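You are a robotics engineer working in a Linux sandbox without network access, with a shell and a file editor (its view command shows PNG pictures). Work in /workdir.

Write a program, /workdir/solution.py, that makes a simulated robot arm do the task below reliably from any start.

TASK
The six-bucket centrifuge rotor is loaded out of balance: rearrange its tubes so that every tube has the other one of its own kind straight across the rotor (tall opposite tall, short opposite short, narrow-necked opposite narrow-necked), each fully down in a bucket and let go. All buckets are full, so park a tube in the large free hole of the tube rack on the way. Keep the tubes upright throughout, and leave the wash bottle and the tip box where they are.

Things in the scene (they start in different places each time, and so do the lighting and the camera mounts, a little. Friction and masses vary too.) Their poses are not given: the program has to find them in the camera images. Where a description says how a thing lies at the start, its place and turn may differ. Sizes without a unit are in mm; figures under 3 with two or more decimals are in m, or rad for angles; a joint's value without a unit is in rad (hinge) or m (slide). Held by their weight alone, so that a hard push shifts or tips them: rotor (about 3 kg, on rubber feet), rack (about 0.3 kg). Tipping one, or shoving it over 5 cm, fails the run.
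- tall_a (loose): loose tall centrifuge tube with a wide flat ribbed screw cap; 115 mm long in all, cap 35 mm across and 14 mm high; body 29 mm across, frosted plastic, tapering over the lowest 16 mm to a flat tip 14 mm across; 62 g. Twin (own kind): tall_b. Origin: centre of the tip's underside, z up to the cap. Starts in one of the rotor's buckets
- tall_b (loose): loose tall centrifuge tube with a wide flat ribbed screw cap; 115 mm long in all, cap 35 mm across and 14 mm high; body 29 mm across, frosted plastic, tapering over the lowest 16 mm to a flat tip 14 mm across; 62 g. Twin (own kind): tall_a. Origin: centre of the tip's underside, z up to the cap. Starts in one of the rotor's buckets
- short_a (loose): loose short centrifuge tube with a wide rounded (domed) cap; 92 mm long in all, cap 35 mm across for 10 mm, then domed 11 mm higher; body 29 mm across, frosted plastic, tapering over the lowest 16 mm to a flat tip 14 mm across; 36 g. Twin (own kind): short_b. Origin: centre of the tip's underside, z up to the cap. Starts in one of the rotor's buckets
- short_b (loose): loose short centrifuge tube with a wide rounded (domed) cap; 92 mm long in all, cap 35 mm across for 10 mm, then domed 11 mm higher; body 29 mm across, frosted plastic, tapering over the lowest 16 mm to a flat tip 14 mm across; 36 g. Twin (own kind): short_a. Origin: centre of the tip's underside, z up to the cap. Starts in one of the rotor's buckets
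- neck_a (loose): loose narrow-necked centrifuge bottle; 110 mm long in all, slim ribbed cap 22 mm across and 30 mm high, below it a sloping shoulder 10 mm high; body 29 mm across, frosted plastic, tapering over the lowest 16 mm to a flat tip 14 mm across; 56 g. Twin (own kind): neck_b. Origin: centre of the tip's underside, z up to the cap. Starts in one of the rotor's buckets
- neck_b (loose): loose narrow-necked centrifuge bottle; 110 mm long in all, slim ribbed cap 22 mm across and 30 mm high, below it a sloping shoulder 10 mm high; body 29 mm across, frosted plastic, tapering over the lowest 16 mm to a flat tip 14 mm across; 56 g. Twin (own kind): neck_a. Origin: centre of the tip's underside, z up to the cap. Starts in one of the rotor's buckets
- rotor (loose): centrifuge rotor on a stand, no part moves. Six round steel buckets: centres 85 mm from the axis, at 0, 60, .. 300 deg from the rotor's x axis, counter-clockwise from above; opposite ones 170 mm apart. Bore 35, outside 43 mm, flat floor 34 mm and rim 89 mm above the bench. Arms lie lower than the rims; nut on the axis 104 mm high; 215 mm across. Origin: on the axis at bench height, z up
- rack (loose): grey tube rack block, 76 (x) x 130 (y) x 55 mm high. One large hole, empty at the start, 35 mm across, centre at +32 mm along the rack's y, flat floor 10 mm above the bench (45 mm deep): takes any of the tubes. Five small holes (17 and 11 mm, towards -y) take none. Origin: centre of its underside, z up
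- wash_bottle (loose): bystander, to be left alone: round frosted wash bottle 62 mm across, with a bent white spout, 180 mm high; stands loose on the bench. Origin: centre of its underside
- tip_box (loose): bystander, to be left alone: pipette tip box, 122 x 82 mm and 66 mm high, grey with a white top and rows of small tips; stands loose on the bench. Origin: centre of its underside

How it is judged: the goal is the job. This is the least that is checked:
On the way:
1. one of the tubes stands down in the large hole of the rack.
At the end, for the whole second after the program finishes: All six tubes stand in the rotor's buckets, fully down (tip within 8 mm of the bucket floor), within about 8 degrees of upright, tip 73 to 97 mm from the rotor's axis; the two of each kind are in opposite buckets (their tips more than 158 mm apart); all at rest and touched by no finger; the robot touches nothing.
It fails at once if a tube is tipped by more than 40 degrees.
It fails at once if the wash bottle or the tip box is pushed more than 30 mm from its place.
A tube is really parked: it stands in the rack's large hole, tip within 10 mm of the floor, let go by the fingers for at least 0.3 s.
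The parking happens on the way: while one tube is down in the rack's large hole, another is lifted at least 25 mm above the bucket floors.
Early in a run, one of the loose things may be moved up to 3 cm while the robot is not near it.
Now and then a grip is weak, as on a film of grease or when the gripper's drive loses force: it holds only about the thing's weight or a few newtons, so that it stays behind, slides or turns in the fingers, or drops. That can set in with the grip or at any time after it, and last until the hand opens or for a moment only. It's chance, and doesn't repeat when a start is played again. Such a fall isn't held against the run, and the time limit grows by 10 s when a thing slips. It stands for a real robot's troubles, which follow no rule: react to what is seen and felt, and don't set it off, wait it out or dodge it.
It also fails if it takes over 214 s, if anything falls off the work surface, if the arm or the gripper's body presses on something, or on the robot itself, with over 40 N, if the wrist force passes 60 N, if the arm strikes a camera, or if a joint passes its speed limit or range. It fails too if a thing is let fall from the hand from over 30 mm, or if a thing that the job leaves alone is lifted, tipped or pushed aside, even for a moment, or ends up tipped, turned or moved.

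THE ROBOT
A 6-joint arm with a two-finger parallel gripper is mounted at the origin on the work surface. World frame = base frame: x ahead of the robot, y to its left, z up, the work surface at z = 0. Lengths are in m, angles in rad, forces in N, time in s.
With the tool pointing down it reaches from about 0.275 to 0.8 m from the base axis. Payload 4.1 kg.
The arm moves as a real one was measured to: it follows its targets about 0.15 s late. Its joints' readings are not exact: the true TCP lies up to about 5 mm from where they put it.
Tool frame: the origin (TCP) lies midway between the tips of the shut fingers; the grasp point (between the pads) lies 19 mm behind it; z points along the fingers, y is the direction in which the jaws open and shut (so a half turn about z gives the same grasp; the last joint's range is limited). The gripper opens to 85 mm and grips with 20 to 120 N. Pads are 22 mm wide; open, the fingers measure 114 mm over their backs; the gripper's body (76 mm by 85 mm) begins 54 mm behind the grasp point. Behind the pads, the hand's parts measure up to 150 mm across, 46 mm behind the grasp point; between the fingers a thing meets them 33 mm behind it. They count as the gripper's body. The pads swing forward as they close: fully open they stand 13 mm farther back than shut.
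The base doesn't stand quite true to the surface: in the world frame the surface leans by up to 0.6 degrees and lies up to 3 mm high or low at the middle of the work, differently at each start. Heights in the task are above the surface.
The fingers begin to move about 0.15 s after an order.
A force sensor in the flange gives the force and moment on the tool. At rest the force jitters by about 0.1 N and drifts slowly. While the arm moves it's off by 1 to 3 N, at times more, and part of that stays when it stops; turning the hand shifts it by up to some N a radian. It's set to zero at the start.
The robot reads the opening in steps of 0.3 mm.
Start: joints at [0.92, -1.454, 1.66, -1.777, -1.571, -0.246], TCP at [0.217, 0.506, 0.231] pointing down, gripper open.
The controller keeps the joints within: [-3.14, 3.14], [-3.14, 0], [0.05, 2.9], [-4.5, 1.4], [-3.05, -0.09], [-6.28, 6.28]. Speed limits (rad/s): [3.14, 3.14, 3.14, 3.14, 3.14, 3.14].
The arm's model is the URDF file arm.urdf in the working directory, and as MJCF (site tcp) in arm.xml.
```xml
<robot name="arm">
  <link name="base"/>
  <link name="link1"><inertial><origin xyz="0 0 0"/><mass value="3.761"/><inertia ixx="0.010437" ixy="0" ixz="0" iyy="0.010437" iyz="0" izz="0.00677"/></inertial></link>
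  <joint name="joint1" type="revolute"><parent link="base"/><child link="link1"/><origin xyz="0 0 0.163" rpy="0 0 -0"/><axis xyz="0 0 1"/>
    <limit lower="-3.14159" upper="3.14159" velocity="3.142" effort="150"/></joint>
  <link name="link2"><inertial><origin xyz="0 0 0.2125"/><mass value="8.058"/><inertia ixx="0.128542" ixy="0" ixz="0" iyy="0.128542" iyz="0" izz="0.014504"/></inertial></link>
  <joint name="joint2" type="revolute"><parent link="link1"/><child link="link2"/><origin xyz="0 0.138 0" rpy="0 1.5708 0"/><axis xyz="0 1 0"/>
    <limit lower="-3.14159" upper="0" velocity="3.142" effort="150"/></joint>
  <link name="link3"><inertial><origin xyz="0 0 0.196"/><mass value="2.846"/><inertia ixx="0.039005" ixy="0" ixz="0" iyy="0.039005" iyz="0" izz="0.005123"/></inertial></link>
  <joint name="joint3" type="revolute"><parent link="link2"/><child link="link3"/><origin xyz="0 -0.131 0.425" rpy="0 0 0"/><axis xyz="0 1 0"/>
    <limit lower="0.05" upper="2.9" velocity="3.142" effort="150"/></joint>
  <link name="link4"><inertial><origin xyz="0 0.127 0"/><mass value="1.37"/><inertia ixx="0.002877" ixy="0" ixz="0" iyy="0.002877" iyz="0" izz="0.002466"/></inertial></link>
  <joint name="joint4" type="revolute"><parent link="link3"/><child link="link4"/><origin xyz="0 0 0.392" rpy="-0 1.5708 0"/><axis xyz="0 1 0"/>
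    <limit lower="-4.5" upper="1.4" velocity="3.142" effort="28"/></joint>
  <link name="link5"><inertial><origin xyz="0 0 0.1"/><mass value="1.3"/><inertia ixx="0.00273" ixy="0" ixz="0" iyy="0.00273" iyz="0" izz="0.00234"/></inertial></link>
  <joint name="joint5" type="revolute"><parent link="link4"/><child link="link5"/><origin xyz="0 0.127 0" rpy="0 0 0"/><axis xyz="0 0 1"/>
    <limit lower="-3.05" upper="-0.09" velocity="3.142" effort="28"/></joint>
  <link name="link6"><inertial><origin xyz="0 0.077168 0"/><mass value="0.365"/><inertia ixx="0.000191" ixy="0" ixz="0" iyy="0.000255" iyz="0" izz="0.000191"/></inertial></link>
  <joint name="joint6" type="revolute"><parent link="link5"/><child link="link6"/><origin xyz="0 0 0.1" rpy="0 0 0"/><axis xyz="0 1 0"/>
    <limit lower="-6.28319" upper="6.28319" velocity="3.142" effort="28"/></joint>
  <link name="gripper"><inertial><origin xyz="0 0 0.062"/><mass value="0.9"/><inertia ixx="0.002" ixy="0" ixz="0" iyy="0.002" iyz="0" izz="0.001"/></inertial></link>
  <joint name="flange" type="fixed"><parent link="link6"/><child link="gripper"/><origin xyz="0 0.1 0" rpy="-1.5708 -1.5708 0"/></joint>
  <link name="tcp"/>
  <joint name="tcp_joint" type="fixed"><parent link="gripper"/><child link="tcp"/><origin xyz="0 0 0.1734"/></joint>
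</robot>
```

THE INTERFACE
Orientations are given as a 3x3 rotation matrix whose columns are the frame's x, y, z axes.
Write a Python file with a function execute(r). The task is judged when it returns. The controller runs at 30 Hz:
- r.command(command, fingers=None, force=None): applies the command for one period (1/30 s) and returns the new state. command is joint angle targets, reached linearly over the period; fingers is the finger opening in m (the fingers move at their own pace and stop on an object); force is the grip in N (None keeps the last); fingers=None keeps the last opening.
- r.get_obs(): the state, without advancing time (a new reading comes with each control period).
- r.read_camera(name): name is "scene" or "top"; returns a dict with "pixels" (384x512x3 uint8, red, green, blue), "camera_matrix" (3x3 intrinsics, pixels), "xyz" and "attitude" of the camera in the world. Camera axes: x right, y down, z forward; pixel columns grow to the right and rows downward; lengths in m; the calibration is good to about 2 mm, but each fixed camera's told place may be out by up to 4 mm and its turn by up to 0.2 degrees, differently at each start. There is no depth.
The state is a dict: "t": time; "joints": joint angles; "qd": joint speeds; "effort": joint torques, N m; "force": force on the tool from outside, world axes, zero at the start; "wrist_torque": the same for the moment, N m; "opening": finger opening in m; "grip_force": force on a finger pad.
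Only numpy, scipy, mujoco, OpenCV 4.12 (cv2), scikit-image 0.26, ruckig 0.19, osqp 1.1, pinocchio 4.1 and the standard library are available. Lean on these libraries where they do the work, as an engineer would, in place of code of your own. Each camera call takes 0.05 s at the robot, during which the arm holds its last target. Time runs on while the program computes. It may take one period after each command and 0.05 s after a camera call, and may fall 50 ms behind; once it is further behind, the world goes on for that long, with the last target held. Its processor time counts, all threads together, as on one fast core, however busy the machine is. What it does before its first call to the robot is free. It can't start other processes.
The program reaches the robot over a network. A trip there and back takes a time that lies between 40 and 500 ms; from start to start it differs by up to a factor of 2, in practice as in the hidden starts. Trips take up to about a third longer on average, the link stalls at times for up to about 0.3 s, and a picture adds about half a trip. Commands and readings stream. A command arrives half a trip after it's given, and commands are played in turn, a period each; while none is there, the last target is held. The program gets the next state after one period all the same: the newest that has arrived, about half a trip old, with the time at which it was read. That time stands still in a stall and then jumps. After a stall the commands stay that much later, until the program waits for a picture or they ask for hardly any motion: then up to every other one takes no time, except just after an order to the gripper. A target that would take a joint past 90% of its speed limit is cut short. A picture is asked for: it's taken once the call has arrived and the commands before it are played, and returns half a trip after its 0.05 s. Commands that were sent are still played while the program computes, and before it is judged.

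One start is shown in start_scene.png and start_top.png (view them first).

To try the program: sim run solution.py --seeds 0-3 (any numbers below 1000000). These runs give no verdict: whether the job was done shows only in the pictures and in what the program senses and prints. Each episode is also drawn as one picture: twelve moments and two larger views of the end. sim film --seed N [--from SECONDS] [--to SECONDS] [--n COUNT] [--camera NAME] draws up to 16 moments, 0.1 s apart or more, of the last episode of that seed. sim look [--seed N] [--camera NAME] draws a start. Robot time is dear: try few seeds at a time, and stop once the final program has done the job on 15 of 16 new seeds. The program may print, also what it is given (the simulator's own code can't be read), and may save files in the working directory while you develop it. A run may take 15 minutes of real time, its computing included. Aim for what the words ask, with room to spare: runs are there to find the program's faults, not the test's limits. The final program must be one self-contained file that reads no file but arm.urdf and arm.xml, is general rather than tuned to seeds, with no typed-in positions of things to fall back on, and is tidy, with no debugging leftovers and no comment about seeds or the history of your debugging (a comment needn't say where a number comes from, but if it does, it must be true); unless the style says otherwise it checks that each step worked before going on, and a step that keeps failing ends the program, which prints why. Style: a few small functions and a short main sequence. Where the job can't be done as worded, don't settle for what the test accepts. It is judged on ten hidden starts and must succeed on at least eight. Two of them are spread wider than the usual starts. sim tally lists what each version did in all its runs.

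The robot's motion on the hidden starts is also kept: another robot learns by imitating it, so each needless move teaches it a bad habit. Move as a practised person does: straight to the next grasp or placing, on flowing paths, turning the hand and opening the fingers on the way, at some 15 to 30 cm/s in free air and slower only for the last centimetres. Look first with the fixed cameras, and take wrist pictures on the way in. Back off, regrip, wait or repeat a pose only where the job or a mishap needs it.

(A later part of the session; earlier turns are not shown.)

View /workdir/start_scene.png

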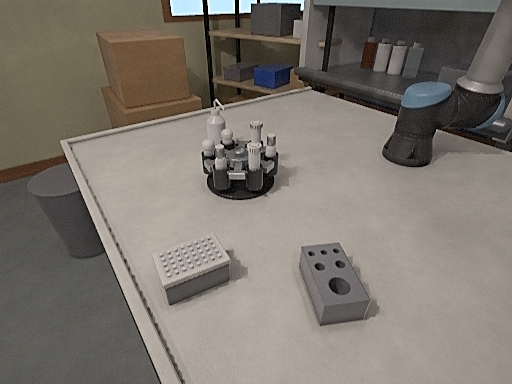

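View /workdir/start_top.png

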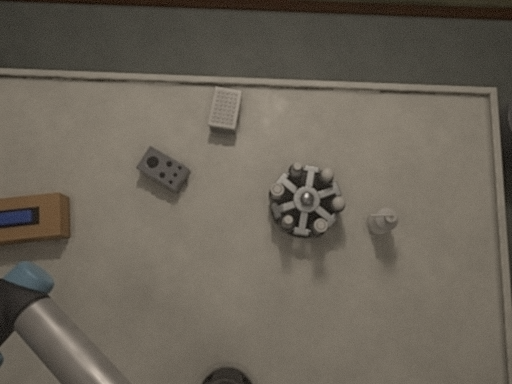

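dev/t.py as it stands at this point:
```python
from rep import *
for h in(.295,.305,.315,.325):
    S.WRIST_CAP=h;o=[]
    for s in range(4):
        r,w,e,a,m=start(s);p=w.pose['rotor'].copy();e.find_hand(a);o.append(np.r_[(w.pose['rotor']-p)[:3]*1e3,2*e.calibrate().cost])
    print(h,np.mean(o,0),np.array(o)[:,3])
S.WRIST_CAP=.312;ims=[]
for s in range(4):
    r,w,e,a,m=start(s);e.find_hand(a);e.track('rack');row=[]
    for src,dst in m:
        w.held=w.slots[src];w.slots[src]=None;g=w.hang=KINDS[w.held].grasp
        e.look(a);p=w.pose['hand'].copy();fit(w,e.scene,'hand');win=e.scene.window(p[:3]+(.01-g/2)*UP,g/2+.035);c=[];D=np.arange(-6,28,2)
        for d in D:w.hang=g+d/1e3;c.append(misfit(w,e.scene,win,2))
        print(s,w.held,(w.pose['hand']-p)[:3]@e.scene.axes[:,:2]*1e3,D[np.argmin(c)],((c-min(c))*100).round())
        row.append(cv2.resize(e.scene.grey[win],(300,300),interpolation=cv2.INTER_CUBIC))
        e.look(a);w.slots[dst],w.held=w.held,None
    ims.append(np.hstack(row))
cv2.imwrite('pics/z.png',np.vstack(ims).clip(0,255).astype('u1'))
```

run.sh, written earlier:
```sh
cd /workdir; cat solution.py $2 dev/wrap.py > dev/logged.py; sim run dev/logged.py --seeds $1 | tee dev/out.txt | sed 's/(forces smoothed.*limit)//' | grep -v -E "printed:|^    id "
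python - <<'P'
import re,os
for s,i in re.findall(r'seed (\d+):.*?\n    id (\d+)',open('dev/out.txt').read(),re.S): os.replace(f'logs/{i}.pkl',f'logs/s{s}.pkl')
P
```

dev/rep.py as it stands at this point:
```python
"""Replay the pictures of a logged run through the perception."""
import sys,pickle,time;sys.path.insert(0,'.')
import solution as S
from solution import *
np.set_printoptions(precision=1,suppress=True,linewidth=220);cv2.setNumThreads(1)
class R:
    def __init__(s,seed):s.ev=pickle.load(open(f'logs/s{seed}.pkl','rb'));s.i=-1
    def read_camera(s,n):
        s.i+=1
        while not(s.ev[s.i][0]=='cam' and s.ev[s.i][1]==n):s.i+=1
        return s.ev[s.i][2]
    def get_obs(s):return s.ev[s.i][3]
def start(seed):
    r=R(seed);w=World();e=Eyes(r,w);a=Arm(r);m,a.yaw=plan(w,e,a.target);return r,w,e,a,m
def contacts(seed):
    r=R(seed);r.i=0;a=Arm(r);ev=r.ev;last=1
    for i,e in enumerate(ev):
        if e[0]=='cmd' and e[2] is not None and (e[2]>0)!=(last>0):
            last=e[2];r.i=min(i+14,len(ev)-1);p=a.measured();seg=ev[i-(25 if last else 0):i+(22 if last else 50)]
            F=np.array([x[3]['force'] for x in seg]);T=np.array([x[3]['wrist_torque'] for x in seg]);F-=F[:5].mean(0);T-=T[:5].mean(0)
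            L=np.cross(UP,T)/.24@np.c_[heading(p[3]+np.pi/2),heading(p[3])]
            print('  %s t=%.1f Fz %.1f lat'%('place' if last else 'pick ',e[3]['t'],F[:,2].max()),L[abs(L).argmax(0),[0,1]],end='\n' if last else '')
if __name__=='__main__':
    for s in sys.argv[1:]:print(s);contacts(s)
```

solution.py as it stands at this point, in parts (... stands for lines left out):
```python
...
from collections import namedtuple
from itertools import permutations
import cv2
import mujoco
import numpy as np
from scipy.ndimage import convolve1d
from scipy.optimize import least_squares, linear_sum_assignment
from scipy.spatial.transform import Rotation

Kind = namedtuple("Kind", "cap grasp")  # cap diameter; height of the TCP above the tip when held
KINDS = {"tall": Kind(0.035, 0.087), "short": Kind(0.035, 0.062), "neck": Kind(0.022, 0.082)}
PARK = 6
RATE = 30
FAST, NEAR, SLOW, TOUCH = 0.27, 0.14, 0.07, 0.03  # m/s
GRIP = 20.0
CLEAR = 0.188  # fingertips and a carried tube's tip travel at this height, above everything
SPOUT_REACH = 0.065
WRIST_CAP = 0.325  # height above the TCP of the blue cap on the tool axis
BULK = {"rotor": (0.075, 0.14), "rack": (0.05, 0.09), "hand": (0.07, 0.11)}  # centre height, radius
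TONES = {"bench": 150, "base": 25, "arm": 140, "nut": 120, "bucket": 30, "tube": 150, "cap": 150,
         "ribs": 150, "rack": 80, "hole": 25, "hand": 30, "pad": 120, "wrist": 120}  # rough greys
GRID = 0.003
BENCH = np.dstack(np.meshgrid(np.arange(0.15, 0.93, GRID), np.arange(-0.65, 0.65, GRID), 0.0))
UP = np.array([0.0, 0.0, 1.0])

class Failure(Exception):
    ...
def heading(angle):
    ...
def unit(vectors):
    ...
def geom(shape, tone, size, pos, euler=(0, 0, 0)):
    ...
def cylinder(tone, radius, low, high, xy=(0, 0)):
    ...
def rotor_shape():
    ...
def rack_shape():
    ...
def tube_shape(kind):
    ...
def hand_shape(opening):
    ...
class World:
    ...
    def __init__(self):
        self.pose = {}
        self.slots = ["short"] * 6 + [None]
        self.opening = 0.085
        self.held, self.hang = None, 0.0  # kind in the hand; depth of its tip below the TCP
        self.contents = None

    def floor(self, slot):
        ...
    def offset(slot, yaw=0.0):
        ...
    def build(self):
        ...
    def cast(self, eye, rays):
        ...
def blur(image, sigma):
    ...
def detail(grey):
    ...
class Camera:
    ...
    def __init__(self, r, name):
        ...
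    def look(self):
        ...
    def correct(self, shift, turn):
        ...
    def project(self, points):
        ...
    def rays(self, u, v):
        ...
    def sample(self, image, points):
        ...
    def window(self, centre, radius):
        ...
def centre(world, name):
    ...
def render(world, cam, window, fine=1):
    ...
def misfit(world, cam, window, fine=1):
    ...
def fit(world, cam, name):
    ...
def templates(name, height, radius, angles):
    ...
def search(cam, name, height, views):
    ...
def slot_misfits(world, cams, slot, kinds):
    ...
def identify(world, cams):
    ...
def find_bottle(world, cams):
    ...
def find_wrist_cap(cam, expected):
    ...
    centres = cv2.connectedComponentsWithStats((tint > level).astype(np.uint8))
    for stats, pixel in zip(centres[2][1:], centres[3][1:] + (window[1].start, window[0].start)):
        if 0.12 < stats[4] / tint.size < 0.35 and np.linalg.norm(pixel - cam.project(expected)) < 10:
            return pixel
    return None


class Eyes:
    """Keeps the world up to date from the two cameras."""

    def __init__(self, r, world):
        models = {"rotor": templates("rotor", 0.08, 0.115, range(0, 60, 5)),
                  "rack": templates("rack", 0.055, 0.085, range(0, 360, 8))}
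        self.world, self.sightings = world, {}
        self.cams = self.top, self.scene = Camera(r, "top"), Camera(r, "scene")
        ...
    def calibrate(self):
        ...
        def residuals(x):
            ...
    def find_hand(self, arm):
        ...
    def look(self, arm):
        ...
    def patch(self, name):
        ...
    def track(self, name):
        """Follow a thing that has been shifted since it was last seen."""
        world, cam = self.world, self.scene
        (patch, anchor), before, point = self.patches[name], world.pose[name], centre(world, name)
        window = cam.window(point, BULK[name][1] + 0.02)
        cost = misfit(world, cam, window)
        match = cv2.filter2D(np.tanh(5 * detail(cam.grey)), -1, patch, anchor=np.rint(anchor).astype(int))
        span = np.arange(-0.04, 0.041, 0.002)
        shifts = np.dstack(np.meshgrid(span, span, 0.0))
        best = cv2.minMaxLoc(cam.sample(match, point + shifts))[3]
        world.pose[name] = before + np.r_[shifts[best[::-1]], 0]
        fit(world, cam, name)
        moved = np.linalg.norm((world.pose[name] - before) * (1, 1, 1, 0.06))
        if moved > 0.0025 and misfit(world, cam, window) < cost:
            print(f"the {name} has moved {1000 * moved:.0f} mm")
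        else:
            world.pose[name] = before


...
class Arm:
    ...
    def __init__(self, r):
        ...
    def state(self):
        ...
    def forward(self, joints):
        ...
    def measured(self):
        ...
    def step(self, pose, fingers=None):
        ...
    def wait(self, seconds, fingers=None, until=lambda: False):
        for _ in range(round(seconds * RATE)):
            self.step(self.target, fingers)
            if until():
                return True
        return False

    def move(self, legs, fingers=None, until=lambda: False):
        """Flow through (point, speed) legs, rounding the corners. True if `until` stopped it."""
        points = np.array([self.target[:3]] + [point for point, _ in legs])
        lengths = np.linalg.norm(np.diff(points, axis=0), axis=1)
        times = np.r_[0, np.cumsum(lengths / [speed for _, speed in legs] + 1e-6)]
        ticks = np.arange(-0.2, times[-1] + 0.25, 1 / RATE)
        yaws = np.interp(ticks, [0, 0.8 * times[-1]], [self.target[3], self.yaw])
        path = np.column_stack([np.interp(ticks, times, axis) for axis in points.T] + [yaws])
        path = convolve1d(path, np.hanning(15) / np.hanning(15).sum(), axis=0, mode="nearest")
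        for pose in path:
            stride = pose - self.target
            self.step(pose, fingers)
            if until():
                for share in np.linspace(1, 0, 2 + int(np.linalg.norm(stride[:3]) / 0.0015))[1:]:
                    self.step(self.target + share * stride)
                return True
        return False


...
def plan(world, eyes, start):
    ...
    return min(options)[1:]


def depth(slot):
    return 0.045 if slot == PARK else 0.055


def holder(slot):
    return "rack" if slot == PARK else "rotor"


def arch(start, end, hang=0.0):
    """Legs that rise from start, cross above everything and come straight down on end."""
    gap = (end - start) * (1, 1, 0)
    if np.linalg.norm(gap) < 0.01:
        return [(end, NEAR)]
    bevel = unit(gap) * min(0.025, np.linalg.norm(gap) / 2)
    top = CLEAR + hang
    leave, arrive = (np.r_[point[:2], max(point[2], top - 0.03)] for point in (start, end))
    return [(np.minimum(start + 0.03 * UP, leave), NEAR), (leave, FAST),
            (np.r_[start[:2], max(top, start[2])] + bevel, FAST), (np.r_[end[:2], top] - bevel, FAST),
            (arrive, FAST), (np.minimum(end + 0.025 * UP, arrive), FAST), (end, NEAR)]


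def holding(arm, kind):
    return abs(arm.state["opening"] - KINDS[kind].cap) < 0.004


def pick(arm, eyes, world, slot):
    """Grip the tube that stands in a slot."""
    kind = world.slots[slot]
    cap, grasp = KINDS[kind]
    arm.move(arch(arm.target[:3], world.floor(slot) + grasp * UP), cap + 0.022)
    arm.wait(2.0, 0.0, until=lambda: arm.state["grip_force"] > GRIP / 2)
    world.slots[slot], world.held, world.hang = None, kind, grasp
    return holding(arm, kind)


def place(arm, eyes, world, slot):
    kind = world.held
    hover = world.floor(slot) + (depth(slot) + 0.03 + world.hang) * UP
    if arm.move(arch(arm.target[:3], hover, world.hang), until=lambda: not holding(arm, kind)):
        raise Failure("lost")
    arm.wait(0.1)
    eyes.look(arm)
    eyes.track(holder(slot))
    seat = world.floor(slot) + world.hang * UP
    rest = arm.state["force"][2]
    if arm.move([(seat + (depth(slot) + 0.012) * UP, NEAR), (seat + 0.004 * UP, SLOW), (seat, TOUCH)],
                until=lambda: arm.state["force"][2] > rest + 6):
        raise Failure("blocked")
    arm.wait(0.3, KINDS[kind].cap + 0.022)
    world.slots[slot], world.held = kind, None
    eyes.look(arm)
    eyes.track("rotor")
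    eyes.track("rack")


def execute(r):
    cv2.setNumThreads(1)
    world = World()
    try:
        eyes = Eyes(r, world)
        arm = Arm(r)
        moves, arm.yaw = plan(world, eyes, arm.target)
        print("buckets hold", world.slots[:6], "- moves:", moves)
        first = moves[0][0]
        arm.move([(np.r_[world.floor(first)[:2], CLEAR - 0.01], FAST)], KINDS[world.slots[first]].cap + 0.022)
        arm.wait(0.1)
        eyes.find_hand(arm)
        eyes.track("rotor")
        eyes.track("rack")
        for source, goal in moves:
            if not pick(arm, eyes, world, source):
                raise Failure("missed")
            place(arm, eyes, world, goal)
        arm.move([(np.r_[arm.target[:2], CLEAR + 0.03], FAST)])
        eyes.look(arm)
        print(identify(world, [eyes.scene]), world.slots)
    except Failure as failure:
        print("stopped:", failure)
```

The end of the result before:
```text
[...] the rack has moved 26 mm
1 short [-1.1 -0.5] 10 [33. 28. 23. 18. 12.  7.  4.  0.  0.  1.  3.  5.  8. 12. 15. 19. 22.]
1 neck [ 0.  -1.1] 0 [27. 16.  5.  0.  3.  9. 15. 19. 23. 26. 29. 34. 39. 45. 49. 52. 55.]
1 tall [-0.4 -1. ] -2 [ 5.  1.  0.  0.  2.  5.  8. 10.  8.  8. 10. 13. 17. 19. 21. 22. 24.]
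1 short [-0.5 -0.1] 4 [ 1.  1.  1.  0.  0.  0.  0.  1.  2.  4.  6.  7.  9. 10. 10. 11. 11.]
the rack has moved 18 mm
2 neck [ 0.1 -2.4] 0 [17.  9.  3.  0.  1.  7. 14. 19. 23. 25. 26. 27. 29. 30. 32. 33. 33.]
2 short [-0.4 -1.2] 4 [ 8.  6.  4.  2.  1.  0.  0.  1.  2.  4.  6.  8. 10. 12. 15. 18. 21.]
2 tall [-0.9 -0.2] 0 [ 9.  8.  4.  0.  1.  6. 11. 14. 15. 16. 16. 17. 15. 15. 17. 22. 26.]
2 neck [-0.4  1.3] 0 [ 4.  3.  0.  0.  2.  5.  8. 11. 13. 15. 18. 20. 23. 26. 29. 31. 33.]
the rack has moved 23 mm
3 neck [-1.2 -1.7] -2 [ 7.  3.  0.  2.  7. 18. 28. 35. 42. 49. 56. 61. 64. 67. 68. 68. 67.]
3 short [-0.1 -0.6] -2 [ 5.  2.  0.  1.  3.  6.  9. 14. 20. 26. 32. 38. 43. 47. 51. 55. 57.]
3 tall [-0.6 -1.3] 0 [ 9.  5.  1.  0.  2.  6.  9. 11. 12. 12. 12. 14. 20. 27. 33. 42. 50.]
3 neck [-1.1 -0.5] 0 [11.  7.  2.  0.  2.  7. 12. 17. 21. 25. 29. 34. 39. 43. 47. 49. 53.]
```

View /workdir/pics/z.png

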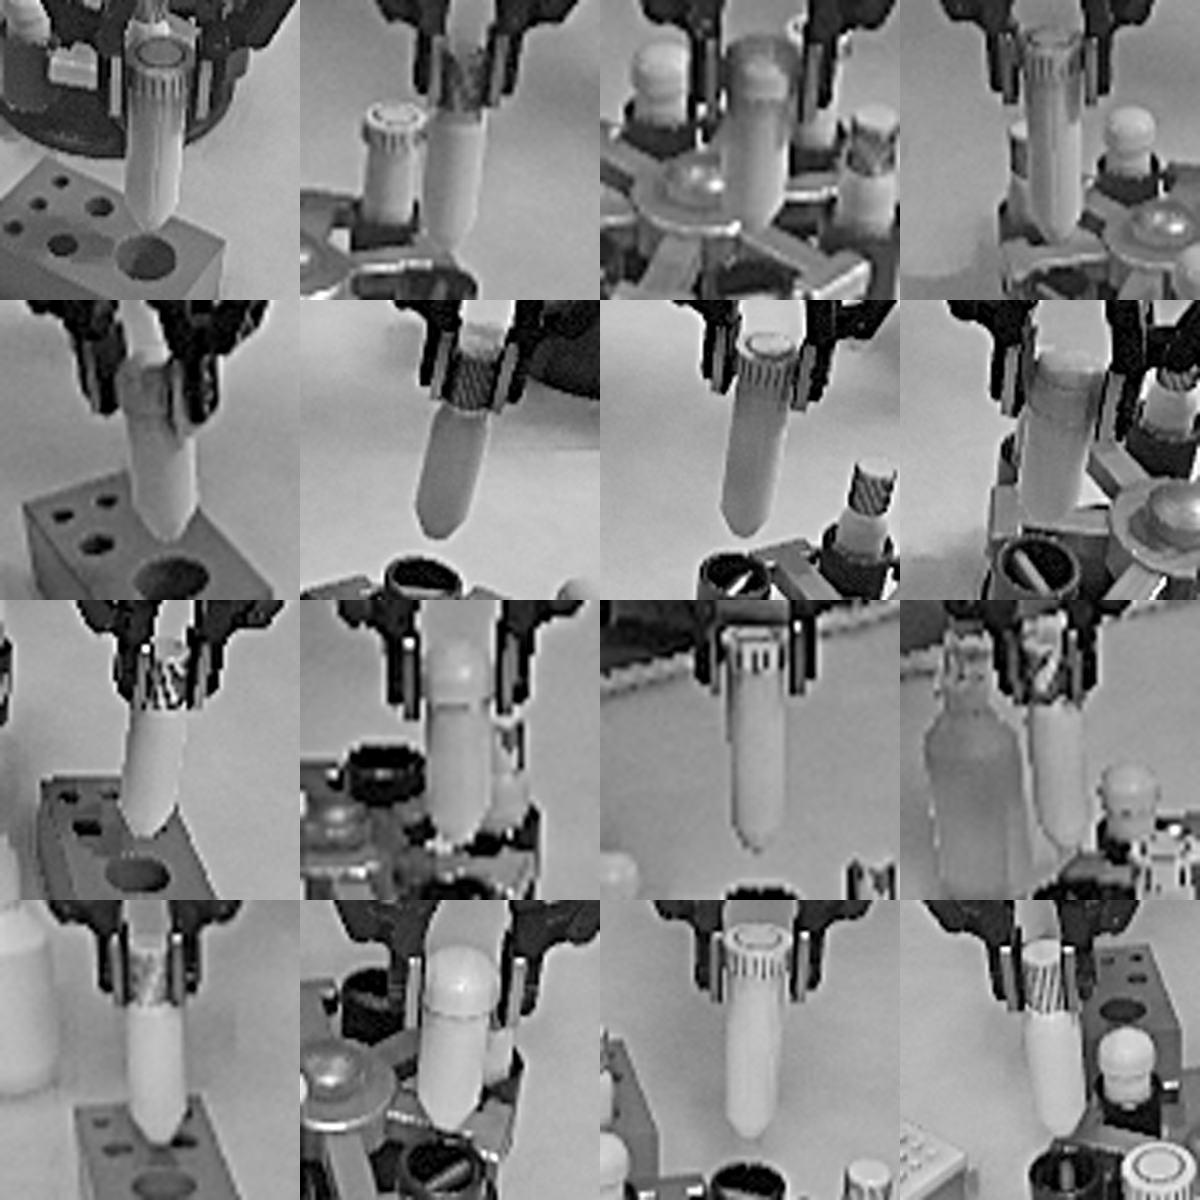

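```bash
cd /workdir; sed -i 's/^WRIST_CAP = 0.325/WRIST_CAP = 0.308/' solution.py; cat > dev/t.py <<'E'
from rep import *
from scipy.ndimage import map_coordinates
PROF={'tall':[(.101,.0175),(.115,.0175)],'short':[(.071,.0175)]+[(.081+.011*np.sin(a),.0175*np.cos(a)) for a in np.linspace(0,1.5,6)],'neck':[(.08,.011),(.11,.011)]}
def ends(cam,tip,kind):
    ring=np.array([heading(a) for a in np.linspace(0,6.28,40)]);up=unit(cam.project(tip+.01*UP)-cam.project(tip));out=[]
    for prof,sg in(([(0,.007),(.016,.0145)],-1),(PROF[kind],1)):
        uv=cam.project(np.vstack([tip+z*UP+r*ring for z,r in prof]));h=cv2.convexHull(uv.astype('f4'))[:,0];h=np.r_[h,h[:1]]
        L=np.r_[0,np.cumsum(np.linalg.norm(np.diff(h,axis=0),axis=1))];t=np.arange(0,L[-1],.5);p=np.c_[np.interp(t,L,h[:,0]),np.interp(t,L,h[:,1])]
        n=unit(np.gradient(p,axis=0))@[[0,-1],[1,0]];k=n@up*sg>.25;out.append((p[k],n[k]))
    return out
D=np.arange(-6,30,1.)
for s in map(int,sys.argv[1:]):
    r,w,e,a,m=start(s);e.find_hand(a);e.track('rack');cam=e.scene
    for src,dst in m:
        w.held=w.slots[src];w.slots[src]=None;g=w.hang=KINDS[w.held].grasp
        e.look(a);fit(w,e.scene,'hand');tip=w.pose['hand'][:3]-g*UP
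        gv,gu=np.gradient(blur(cam.grey,.7));o=[]
        for p,n in ends(cam,tip,w.held):
            q=p+(cam.project(tip-D[:,None]*UP/1e3)-cam.project(tip))[:,None]
            G=np.dstack([map_coordinates(x,q.T[::-1],order=3).T for x in(gu,gv)]);gn=(G*n).sum(2);g2=(G*G).sum(2)
            o.append([((2*gn**2-g2)/(g2+eps)).sum(1) for eps in(4,25)]+[(abs(gn)**8/(g2+4)**4).sum(1)])
        o=np.array(o);T=o.sum(0);print(s,w.held,'tip',D[o[0].argmax(1)],'cap',D[o[1].argmax(1)],'both',D[T.argmax(1)],(T[2][::2]/T[2].max()*9).round().astype(int))
        e.look(a);w.slots[dst],w.held=w.held,None
E
OMP_NUM_THREADS=1 python dev/t.py 0 1 2 3
```

```text
the rack has moved 17 mm
0 tall tip [-2. -2. -2.] cap [2. 2. 1.] both [-1.  0. -1.] [3 5 8 9 9 6 4 1 1 1 1 1 1 2 2 3 4 3]
0 neck tip [5. 4. 4.] cap [7. 7. 6.] both [5. 5. 5.] [5 5 5 3 5 9 9 7 7 5 4 3 2 2 2 1 1 0]
0 short tip [-3. -3. -3.] cap [-3. -3. -3.] both [-3. -3. -3.] [7 9 9 7 4 3 3 4 4 4 3 2 2 3 3 2 2 3]
0 tall tip [-1. -1. -6.] cap [-4. -4. -4.] both [-5. -5. -4.] [8 9 8 7 5 4 4 6 7 5 4 3 3 2 4 3 3 3]
the rack has moved 26 mm
1 short tip [-3. -3. -3.] cap [13. 13. 13.] both [11. 11. 11.] [6 6 7 5 5 7 8 8 9 9 7 3 2 2 2 2 3 4]
1 neck tip [0. 0. 0.] cap [-6. -6. -6.] both [-4. -4.  1.] [8 9 8 9 8 4 2 4 4 3 3 3 2 1 1 1 0 2]
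1 tall tip [0. 0. 0.] cap [1. 2. 1.] both [1. 1. 1.] [3 5 6 9 7 5 5 3 3 3 3 3 3 2 2 2 2 2]
1 short tip [-3. -3. -3.] cap [27. 28. 12.] both [-3. -3. 28.] [5 8 8 8 6 6 6 7 7 7 8 7 6 6 6 6 7 9]
the rack has moved 18 mm
2 neck tip [0. 0. 0.] cap [1. 1. 1.] both [1. 1. 1.] [4 6 8 9 9 6 3 2 3 4 2 3 2 1 2 1 1 1]
2 short tip [-2. -2. -2.] cap [ 0.  0. 23.] both [-1. -2. -1.] [4 4 8 9 8 7 6 6 6 5 4 4 5 6 6 5 3 4]
2 tall tip [2. 1. 1.] cap [-2. -2. -2.] both [-1. -1. -1.] [6 6 9 9 7 4 2 2 3 2 2 3 3 3 3 3 2 1]
2 neck tip [-6. -6. -6.] cap [ 1.  1. 10.] both [-6. -6. -4.] [8 9 8 8 6 5 6 4 6 5 5 5 4 3 2 2 1 2]
the rack has moved 23 mm
3 neck tip [ 0. -1.  0.] cap [-1. -1.  1.] both [-1. -1.  0.] [7 7 8 9 8 4 3 4 2 3 3 2 2 2 2 1 1 2]
3 short tip [-2. -2. -2.] cap [3. 2. 2.] both [-1.  0. -1.] [5 6 8 9 7 5 3 3 3 2 2 2 2 2 2 2 2 2]
3 tall tip [-4. -5. -5.] cap [-2. -2. -2.] both [-3. -4. -4.] [6 9 8 5 2 1 1 2 3 2 3 3 2 3 3 2 1 2]
3 neck tip [-4. -3. -3.] cap [3. 3. 1.] both [1. 1. 0.] [4 6 7 9 8 6 5 4 2 3 4 4 3 3 2 1 1 1]
```

```bash
cd /workdir; python - <<'E'
s=open('solution.py').read()
s=s.replace('''class Eyes:
''','''def find_slide(cam, tip):
    """How far below its expected place a held tube's tip is seen, by the outline of its taper."""
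    ring = np.array([heading(angle) for angle in np.radians(range(0, 360, 10))])
    taper = cam.project(tip + np.r_[0.007 * ring, 0.0145 * ring + 0.016 * UP]) - cam.project(tip)
    hull = cv2.convexHull(taper.astype(np.float32))[:, 0]
    sides = np.roll(hull, -1, axis=0) - hull
    outline = np.vstack([hull + share * sides for share in np.arange(0.05, 1, 0.1)])
    normals = np.tile(sides @ [[0, -1], [1, 0]], (10, 1))
    slides = np.arange(-0.006, 0.03, 0.001)
    tips = cam.project(tip - np.outer(slides, UP))
    weight = np.linalg.norm(normals, axis=1) * (unit(normals) @ unit(tips[-1] - tips[0]) > 0.25)
    slope = cv2.remap(np.dstack(np.gradient(blur(cam.grey, 0.7))[::-1]),
                      (tips[:, None] + outline).astype(np.float32), None, cv2.INTER_CUBIC)
    across, power = np.sum(slope * unit(normals), axis=2) ** 2, np.sum(slope ** 2, axis=2)
    return slides[np.argmax((2 * across - power) / (power + 16) @ weight)]


class Eyes:
''')
s=s.replace("moved > 0.0025","moved > 0.003")
s=s[:s.index("def holding(")]+'''def holding(arm, kind):
    return arm.state["opening"] > KINDS[kind].cap - 0.004


def approach(arm, eyes, world, slot):
    """Go above the first tube, where the cameras can see the hand and the things together."""
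    arm.move([(np.r_[world.floor(slot)[:2], CLEAR], FAST)], KINDS[world.slots[slot]].cap + PLAY)
    arm.wait(0.1)
    eyes.find_hand(arm)
    eyes.track("rotor")
    eyes.track("rack")


def pick(arm, world, slot):
    """Grip the tube that stands in a slot; grip afresh if the grip feels weak."""
    kind = world.slots[slot]
    cap, grasp = KINDS[kind]
    arm.move(arch(arm.target[:3], world.floor(slot) + world.trim[slot] + grasp * UP), cap + PLAY)
    for _ in range(TRIES):
        arm.wait(2.0, cap + PLAY, until=lambda: arm.state["opening"] > cap + PLAY / 2)
        arm.wait(2.0, 0.0, until=lambda: arm.state["opening"] < cap + 0.001)
        if arm.wait(0.5, until=lambda: arm.state["grip_force"] > GRIP / 2 or not holding(arm, kind)):
            world.slots[slot], world.held, world.hang = None, kind, grasp
            return
        print(f"weak grip on the {kind} tube")
    raise Failure(f"no firm grip on the {kind} tube in slot {slot}")


def aim(arm, eyes, world, slot):
    """Look at the hand, the held tube and the slot below; the TCP's place for letting go."""
    arm.wait(0.1)
    eyes.look(arm)
    hand, side = world.pose["hand"], eyes.scene.axes[:, 0]
    fit(world, eyes.scene, "hand")
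    error = (hand - world.pose["hand"])[:3]
    world.trim[slot] = side * np.clip(error @ side, -0.003, 0.003)
    eyes.track("rotor")
    eyes.track("rack")
    slide = find_slide(eyes.scene, world.pose["hand"][:3] - KINDS[world.held].grasp * UP)
    if slide > DROP:
        print(f"the tube hangs {1000 * slide:.0f} mm low")
    world.hang = KINDS[world.held].grasp + np.clip(2 * slide, 0, abs(slide) + DROP)
    return world.floor(slot) + world.trim[slot] + (world.hang + DROP) * UP


def lower(arm, seat, slot):
    """Lower the held tube into a slot. False if it caught at the rim."""
    rest = arm.state["force"]
    rim = np.r_[seat[:2], min(seat[2] + depth(slot) + 0.008, arm.target[2])]
    if not arm.move([(rim, NEAR), (seat + 0.004 * UP, SLOW), (seat, TOUCH)],
                    until=lambda: np.linalg.norm(arm.state["force"] - rest) > 8):
        return True
    height = arm.measured()[2]
    arm.step(np.r_[seat[:2], (height + arm.target[2]) / 2, arm.yaw])
    arm.step(np.r_[seat[:2], height + DROP, arm.yaw])
    print(f"contact {1000 * (height - seat[2]):.0f} mm early in slot {slot}")
    return height - seat[2] < depth(slot) - 0.022


def place(arm, eyes, world, slot):
    """Carry the held tube to a slot and let it go there. False if it got away."""
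    kind = world.held
    for _ in range(TRIES):
        hover = world.floor(slot) + (depth(slot) + 0.03 + world.hang) * UP
        if arm.move(arch(arm.target[:3], hover, world.hang), until=lambda: not holding(arm, kind)):
            return False
        inside = lower(arm, aim(arm, eyes, world, slot), slot)
        if not holding(arm, kind):
            return False
        if inside:
            arm.wait(0.3, KINDS[kind].cap + PLAY)
            world.slots[slot], world.held = kind, None
            return True
    raise Failure(f"the {kind} tube will not go into slot {slot}")


def recover(arm, eyes, world):
    """Find the slot in which a tube that got away now stands."""
    kind, world.held = world.held, None
    print(f"the {kind} tube got away")
    arm.move([(np.r_[arm.target[:2], max(arm.target[2], CLEAR)], FAST)], KINDS[kind].cap + PLAY)
    eyes.look(arm)
    eyes.track("rotor")
    eyes.track("rack")
    gain, slot = max((np.subtract(*slot_misfits(world, [eyes.scene], slot, [None, kind])), slot)
                     for slot in range(7) if world.slots[slot] is None)
    print("gain", gain, slot)
    if gain < 0.1:
        raise Failure(f"the {kind} tube fell outside the buckets and the rack")
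    world.slots[slot] = kind
    return slot


def transfer(arm, eyes, world, source, goal):
    for _ in range(TRIES):
        pick(arm, world, source)
        if place(arm, eyes, world, goal):
            return
        source = recover(arm, eyes, world)
        if source == goal:
            return
    raise Failure(f"the tube for slot {goal} keeps getting away")


def finish(arm, eyes, world):
    """Lift the hand clear and check the load."""
    arm.move([(arm.target[:3] + 0.03 * UP, NEAR), (np.r_[arm.target[:2], CLEAR + 0.05], FAST)])
    eyes.look(arm)
    if identify(world, [eyes.scene]) != world.slots[:6]:
        raise Failure("the last picture does not confirm the balanced load")
    print("balanced:", world.slots[:6])


def execute(r):
    cv2.setNumThreads(1)
    world = World()
    try:
        eyes = Eyes(r, world)
        arm = Arm(r)
        moves, arm.yaw = plan(world, eyes, arm.target)
        print("buckets hold", world.slots[:6], "- moves:", moves)
        approach(arm, eyes, world, moves[0][0])
        for source, goal in moves:
            transfer(arm, eyes, world, source, goal)
        finish(arm, eyes, world)
    except Failure as failure:
        print("stopped:", failure)
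'''
s=s.replace('''def holder(slot):
    return "rack" if slot == PARK else "rotor"


''','')
s=s.replace("GRIP = 20.0\n","GRIP = 20.0\nTRIES = 4\nPLAY = 0.024  # the fingers open this much wider than the cap\nDROP = 0.002  # a tube is let go this far above the floor, so that the stiff arm does not press it in\n")
s=s.replace("        self.contents = None\n","        self.trim = np.zeros((7, 3))  # correction to the arm's target at each slot\n        self.contents = None\n")
s=s.replace('''            self.step(self.target, fingers)
            if until():
                return True
''','''            if until():
                return True
            self.step(self.target, fingers)
''')
open('solution.py','w').write(s)
s=open('dev/rep.py').read()
s=s.replace("if __name__","""def dips(seed):
    ev=R(seed).ev;f=1;out=[];on=False
    for e in ev:
        if e[0]=='cmd' and e[2] is not None:f=e[2]
        g=e[3]['grip_force']
        if f>0:
            if on:
                G=np.array(G);print('   hold t=%.1f g0 %.1f min %.1f@%.1f end %.1f open %.1f->%.1f'%(G[0,0],G[min(4,len(G)-1),1],G[:,1].min(),G[G[:,1].argmin(),0],G[-1,1],G[0,2],G[-1,2]))
            on=False
        elif g>.05 and not on:on=True;G=[];G.append((e[3]['t'],99,e[3]['opening']*1e3))
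        elif on:G.append((e[3]['t'],g,e[3]['opening']*1e3))
if __name__""").replace("contacts(s)\n","contacts(s);dips(s)\n")
open('dev/rep.py','w').write(s)
E
bash dev/run.sh 4-11 | grep -v drawn; python dev/rep.py 4 5 6 7 8 9 10 11
```

```text
seed 4: ran (40.58 s, 1.27 s of it while the program computed)
  peaks : {'wrist_N': 2.41, 'joint_speed': 0.24}
    buckets hold ['tall', 'neck', 'tall', 'short', 'short', 'neck'] - moves: [(2, 6), (1, 2), (3, 1), (6, 3)]
    the rack has moved 20 mm
    the tube hangs 13 mm low
    balanced: ['tall', 'short', 'neck', 'tall', 'short', 'neck']
seed 5: ran (35.74 s, 1.38 s of it while the program computed)
  peaks : {'wrist_N': 1.63, 'joint_speed': 0.23}
    buckets hold ['tall', 'short', 'neck', 'neck', 'tall', 'short'] - moves: [(3, 6), (4, 3), (5, 4), (6, 5)]
    the rack has moved 28 mm
    balanced: ['tall', 'short', 'neck', 'tall', 'short', 'neck']
seed 6: ran (39.39 s, 1.38 s of it while the program computed)
  peaks : {'wrist_N': 1.8, 'joint_speed': 0.26}
    buckets hold ['short', 'tall', 'tall', 'neck', 'neck', 'short'] - moves: [(2, 6), (0, 2), (4, 0), (6, 4)]
    the rack has moved 24 mm
    balanced: ['neck', 'tall', 'short', 'neck', 'tall', 'short']
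seed 7: ran (38.03 s, 1.4 s of it while the program computed)
  peaks : {'wrist_N': 1.44, 'joint_speed': 0.24}
    buckets hold ['tall', 'short', 'neck', 'neck', 'tall', 'short'] - moves: [(3, 6), (4, 3), (5, 4), (6, 5)]
    the rack has moved 15 mm
    balanced: ['tall', 'short', 'neck', 'tall', 'short', 'neck']
seed 8: ran (36.69 s, 1.14 s of it while the program computed)
  peaks : {'wrist_N': 2.42, 'joint_speed': 0.22}
    buckets hold ['tall', 'tall', 'short', 'neck', 'short', 'neck'] - moves: [(1, 6), (2, 1), (3, 2), (6, 3)]
    the rack has moved 16 mm
    the tube hangs 5 mm low
    balanced: ['tall', 'short', 'neck', 'tall', 'short', 'neck']
seed 9: ran (35.76 s, 1.48 s of it while the program computed)
  peaks : {'wrist_N': 1.59, 'joint_speed': 0.27}
    buckets hold ['tall', 'short', 'neck', 'neck', 'tall', 'short'] - moves: [(3, 6), (4, 3), (5, 4), (6, 5)]
    the rack has moved 20 mm
    balanced: ['tall', 'short', 'neck', 'tall', 'short', 'neck']
seed 10: ran (39.48 s, 1.52 s of it while the program computed)
  peaks : {'wrist_N': 1.58, 'joint_speed': 0.23}
    buckets hold ['tall', 'neck', 'neck', 'short', 'short', 'tall'] - moves: [(2, 6), (0, 2), (4, 0), (6, 4)]
    the rack has moved 21 mm
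    balanced: ['short', 'neck', 'tall', 'short', 'neck', 'tall']
seed 11: ran (47.13 s, 1.23 s of it while the program computed)
  peaks : {'wrist_N': 1.86, 'joint_speed': 0.27}
    buckets hold ['tall', 'neck', 'neck', 'short', 'short', 'tall'] - moves: [(2, 6), (0, 2), (4, 0), (6, 4)]
    the rack has moved 27 mm
    the tube hangs 3 mm low
    the neck tube got away
    gain 0.5779934 6
    balanced: ['short', 'neck', 'tall', 'short', 'neck', 'tall']
8 run
4
  pick  t=7.5 Fz 2.9 lat [ 0.2 -0.8]  place t=13.5 Fz 0.9 lat [-0.1 -0.2]
  pick  t=16.1 Fz 1.7 lat [ 0.7 -0.5]  place t=21.0 Fz 0.4 lat [ 0.1 -0.2]
  pick  t=22.8 Fz 2.0 lat [ 0.4 -1. ]  place t=27.8 Fz 0.6 lat [-0.2  0.2]
  pick  t=30.4 Fz 0.7 lat [-0.5  0.4]  place t=37.0 Fz 1.2 lat [0.1 0.1]
   hold t=8.2 g0 20.1 min 15.8@9.2 end 15.8 open 34.1->34.4
   hold t=16.8 g0 21.4 min 0.0@16.8 end 8.7 open 24.0->21.7
   hold t=23.5 g0 19.7 min 19.7@23.6 end 20.0 open 34.1->34.1
   hold t=31.2 g0 20.0 min 19.9@31.2 end 20.0 open 34.7->34.4
5
  pick  t=6.0 Fz 2.4 lat [-0.3 -0.6]  place t=11.5 Fz 1.7 lat [-0.3 -0.4]
  pick  t=13.7 Fz 3.0 lat [-0.4  0.5]  place t=18.3 Fz 1.4 lat [-0.3 -0.3]
  pick  t=20.2 Fz 4.1 lat [-0.3 -0.6]  place t=24.8 Fz 1.3 lat [0.3 0.2]
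  pick  t=27.0 Fz 2.1 lat [-0.3 -0.4]  place t=32.4 Fz 1.5 lat [0.3 0.2]
   hold t=6.6 g0 21.4 min 21.2@7.4 end 21.2 open 21.4->21.4
   hold t=14.3 g0 20.5 min 20.3@15.1 end 20.3 open 34.1->34.1
   hold t=20.8 g0 21.5 min 21.4@21.7 end 21.4 open 33.8->33.8
   hold t=27.6 g0 21.2 min 21.1@27.6 end 21.1 open 21.4->21.4
6
  pick  t=7.2 Fz 1.6 lat [-0.1 -0.7]  place t=12.5 Fz 0.7 lat [0.2 0.2]
  pick  t=14.8 Fz 1.8 lat [ 0.3 -0.9]  place t=20.1 Fz 0.5 lat [-0.2 -0.1]
  pick  t=22.2 Fz 2.8 lat [ 0.5 -0.7]  place t=27.6 Fz 0.7 lat [-0.2 -0.2]
  pick  t=29.9 Fz 1.9 lat [-0.3  0.6]  place t=35.8 Fz 0.3 lat [ 0.2 -0.2]
   hold t=8.0 g0 20.2 min 20.1@9.0 end 20.1 open 34.1->34.1
   hold t=15.8 g0 19.8 min 11.1@16.5 end 11.2 open 35.8->34.1
   hold t=23.0 g0 21.2 min 21.1@26.7 end 21.1 open 21.7->21.4
   hold t=30.7 g0 20.0 min 19.9@31.3 end 20.0 open 34.1->34.1
7
  pick  t=7.0 Fz 1.7 lat [0.1 0.2]  place t=12.5 Fz 0.7 lat [ 0.1 -0.2]
  pick  t=14.7 Fz 1.9 lat [-0.5  0.4]  place t=19.7 Fz 1.5 lat [ 0.2 -0.2]
  pick  t=21.7 Fz 2.2 lat [-0.4 -0.6]  place t=26.6 Fz 1.3 lat [-0.1 -0.1]
  pick  t=28.9 Fz 3.0 lat [ 0.6 -0.4]  place t=34.5 Fz 1.2 lat [-0.2 -0.1]
   hold t=7.7 g0 21.3 min 21.1@11.3 end 21.1 open 21.7->21.4
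   hold t=15.5 g0 20.4 min 20.3@18.9 end 20.3 open 34.7->34.1
   hold t=22.5 g0 21.1 min 14.7@23.4 end 14.7 open 33.8->34.1
   hold t=29.6 g0 21.1 min 20.9@33.2 end 20.9 open 21.4->21.4
8
  pick  t=6.5 Fz 1.7 lat [-0.1 -0.8]  place t=11.5 Fz 0.9 lat [ 0.1 -0.1]
  pick  t=14.0 Fz 2.7 lat [ 0.5 -1.1]  place t=18.7 Fz 1.5 lat [0.1 0.1]
  pick  t=20.6 Fz 3.8 lat [ 0.4 -0.9]  place t=25.2 Fz 0.9 lat [ 0.1 -0.1]
  pick  t=27.6 Fz 1.5 lat [-0.8  1.1]  place t=33.4 Fz 1.9 lat [-0.1  0.1]
   hold t=7.1 g0 20.5 min 20.4@10.8 end 20.4 open 35.8->34.1
   hold t=14.7 g0 21.6 min 21.4@15.6 end 21.4 open 35.8->33.8
   hold t=21.2 g0 21.5 min 21.3@24.8 end 21.3 open 21.4->21.4
   hold t=28.4 g0 20.0 min 19.9@28.9 end 20.0 open 34.7->34.1
9
  pick  t=6.1 Fz 1.8 lat [-0.2  0.2]  place t=11.2 Fz 1.2 lat [-0.1 -0.1]
  pick  t=13.4 Fz 1.6 lat [-0.5  0.3]  place t=18.0 Fz 2.6 lat [-0.1  0.1]
  pick  t=20.0 Fz 5.9 lat [-0.3 -0.4]  place t=24.6 Fz 0.7 lat [0.1 0.1]
  pick  t=26.9 Fz 1.6 lat [0.2 0.7]  place t=32.4 Fz 1.6 lat [ 0.1 -0.1]
   hold t=6.7 g0 21.6 min 21.5@7.6 end 21.5 open 21.4->21.4
   hold t=14.1 g0 20.5 min 20.4@14.9 end 20.4 open 34.1->34.1
   hold t=20.6 g0 19.9 min 19.8@20.6 end 20.0 open 33.8->33.8
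   hold t=27.5 g0 21.2 min 21.0@31.7 end 21.0 open 21.4->21.4
10
  pick  t=7.1 Fz 4.0 lat [ 0.1 -0.6]  place t=13.0 Fz 1.0 lat [-0.1  0.2]
  pick  t=15.6 Fz 1.4 lat [ 0.4 -1. ]  place t=20.5 Fz 1.6 lat [0.1 0.2]
  pick  t=22.5 Fz 5.1 lat [ 0.2 -0.8]  place t=27.3 Fz 1.4 lat [0.2 0.1]
  pick  t=30.0 Fz 1.4 lat [-0.4  0.9]  place t=36.2 Fz 1.6 lat [ 0.1 -0.1]
   hold t=7.7 g0 21.3 min 21.2@8.7 end 21.2 open 21.4->21.4
   hold t=16.2 g0 20.3 min 20.2@17.1 end 20.2 open 34.7->34.1
   hold t=23.1 g0 19.8 min 1.6@23.6 end 7.0 open 34.1->34.4
   hold t=30.6 g0 21.0 min 20.9@35.8 end 20.9 open 22.8->21.4
11
  pick  t=7.0 Fz 1.5 lat [-0.2  0.5]  place t=13.3 Fz 1.1 lat [ 0.3 -0.1]
  pick  t=16.8 Fz 0.7 lat [ 0.4 -1. ]  place t=21.8 Fz 0.9 lat [-0.1 -0.1]
  pick  t=23.8 Fz 5.3 lat [ 0.4 -0.6]  place t=28.8 Fz 0.7 lat [0.1 0.1]
  pick  t=32.4 Fz 3.0 lat [-0.5  1.5]  place t=34.3 Fz 1.8 lat [-0.4 -0.5]
  pick  t=36.7 Fz 3.4 lat [-0.4  0.6]  place t=43.6 Fz 0.5 lat [ 0.1 -0.1]
   hold t=7.7 g0 21.5 min 21.4@12.4 end 21.4 open 21.4->21.4
   hold t=17.5 g0 20.1 min 20.0@18.1 end 20.0 open 34.1->34.1
   hold t=24.5 g0 21.2 min 21.0@27.9 end 21.0 open 34.7->33.8
   hold t=33.0 g0 21.0 min 0.0@34.0 end 0.0 open 21.7->0.0
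   hold t=37.4 g0 21.4 min 21.2@38.2 end 21.2 open 21.7->21.4
```

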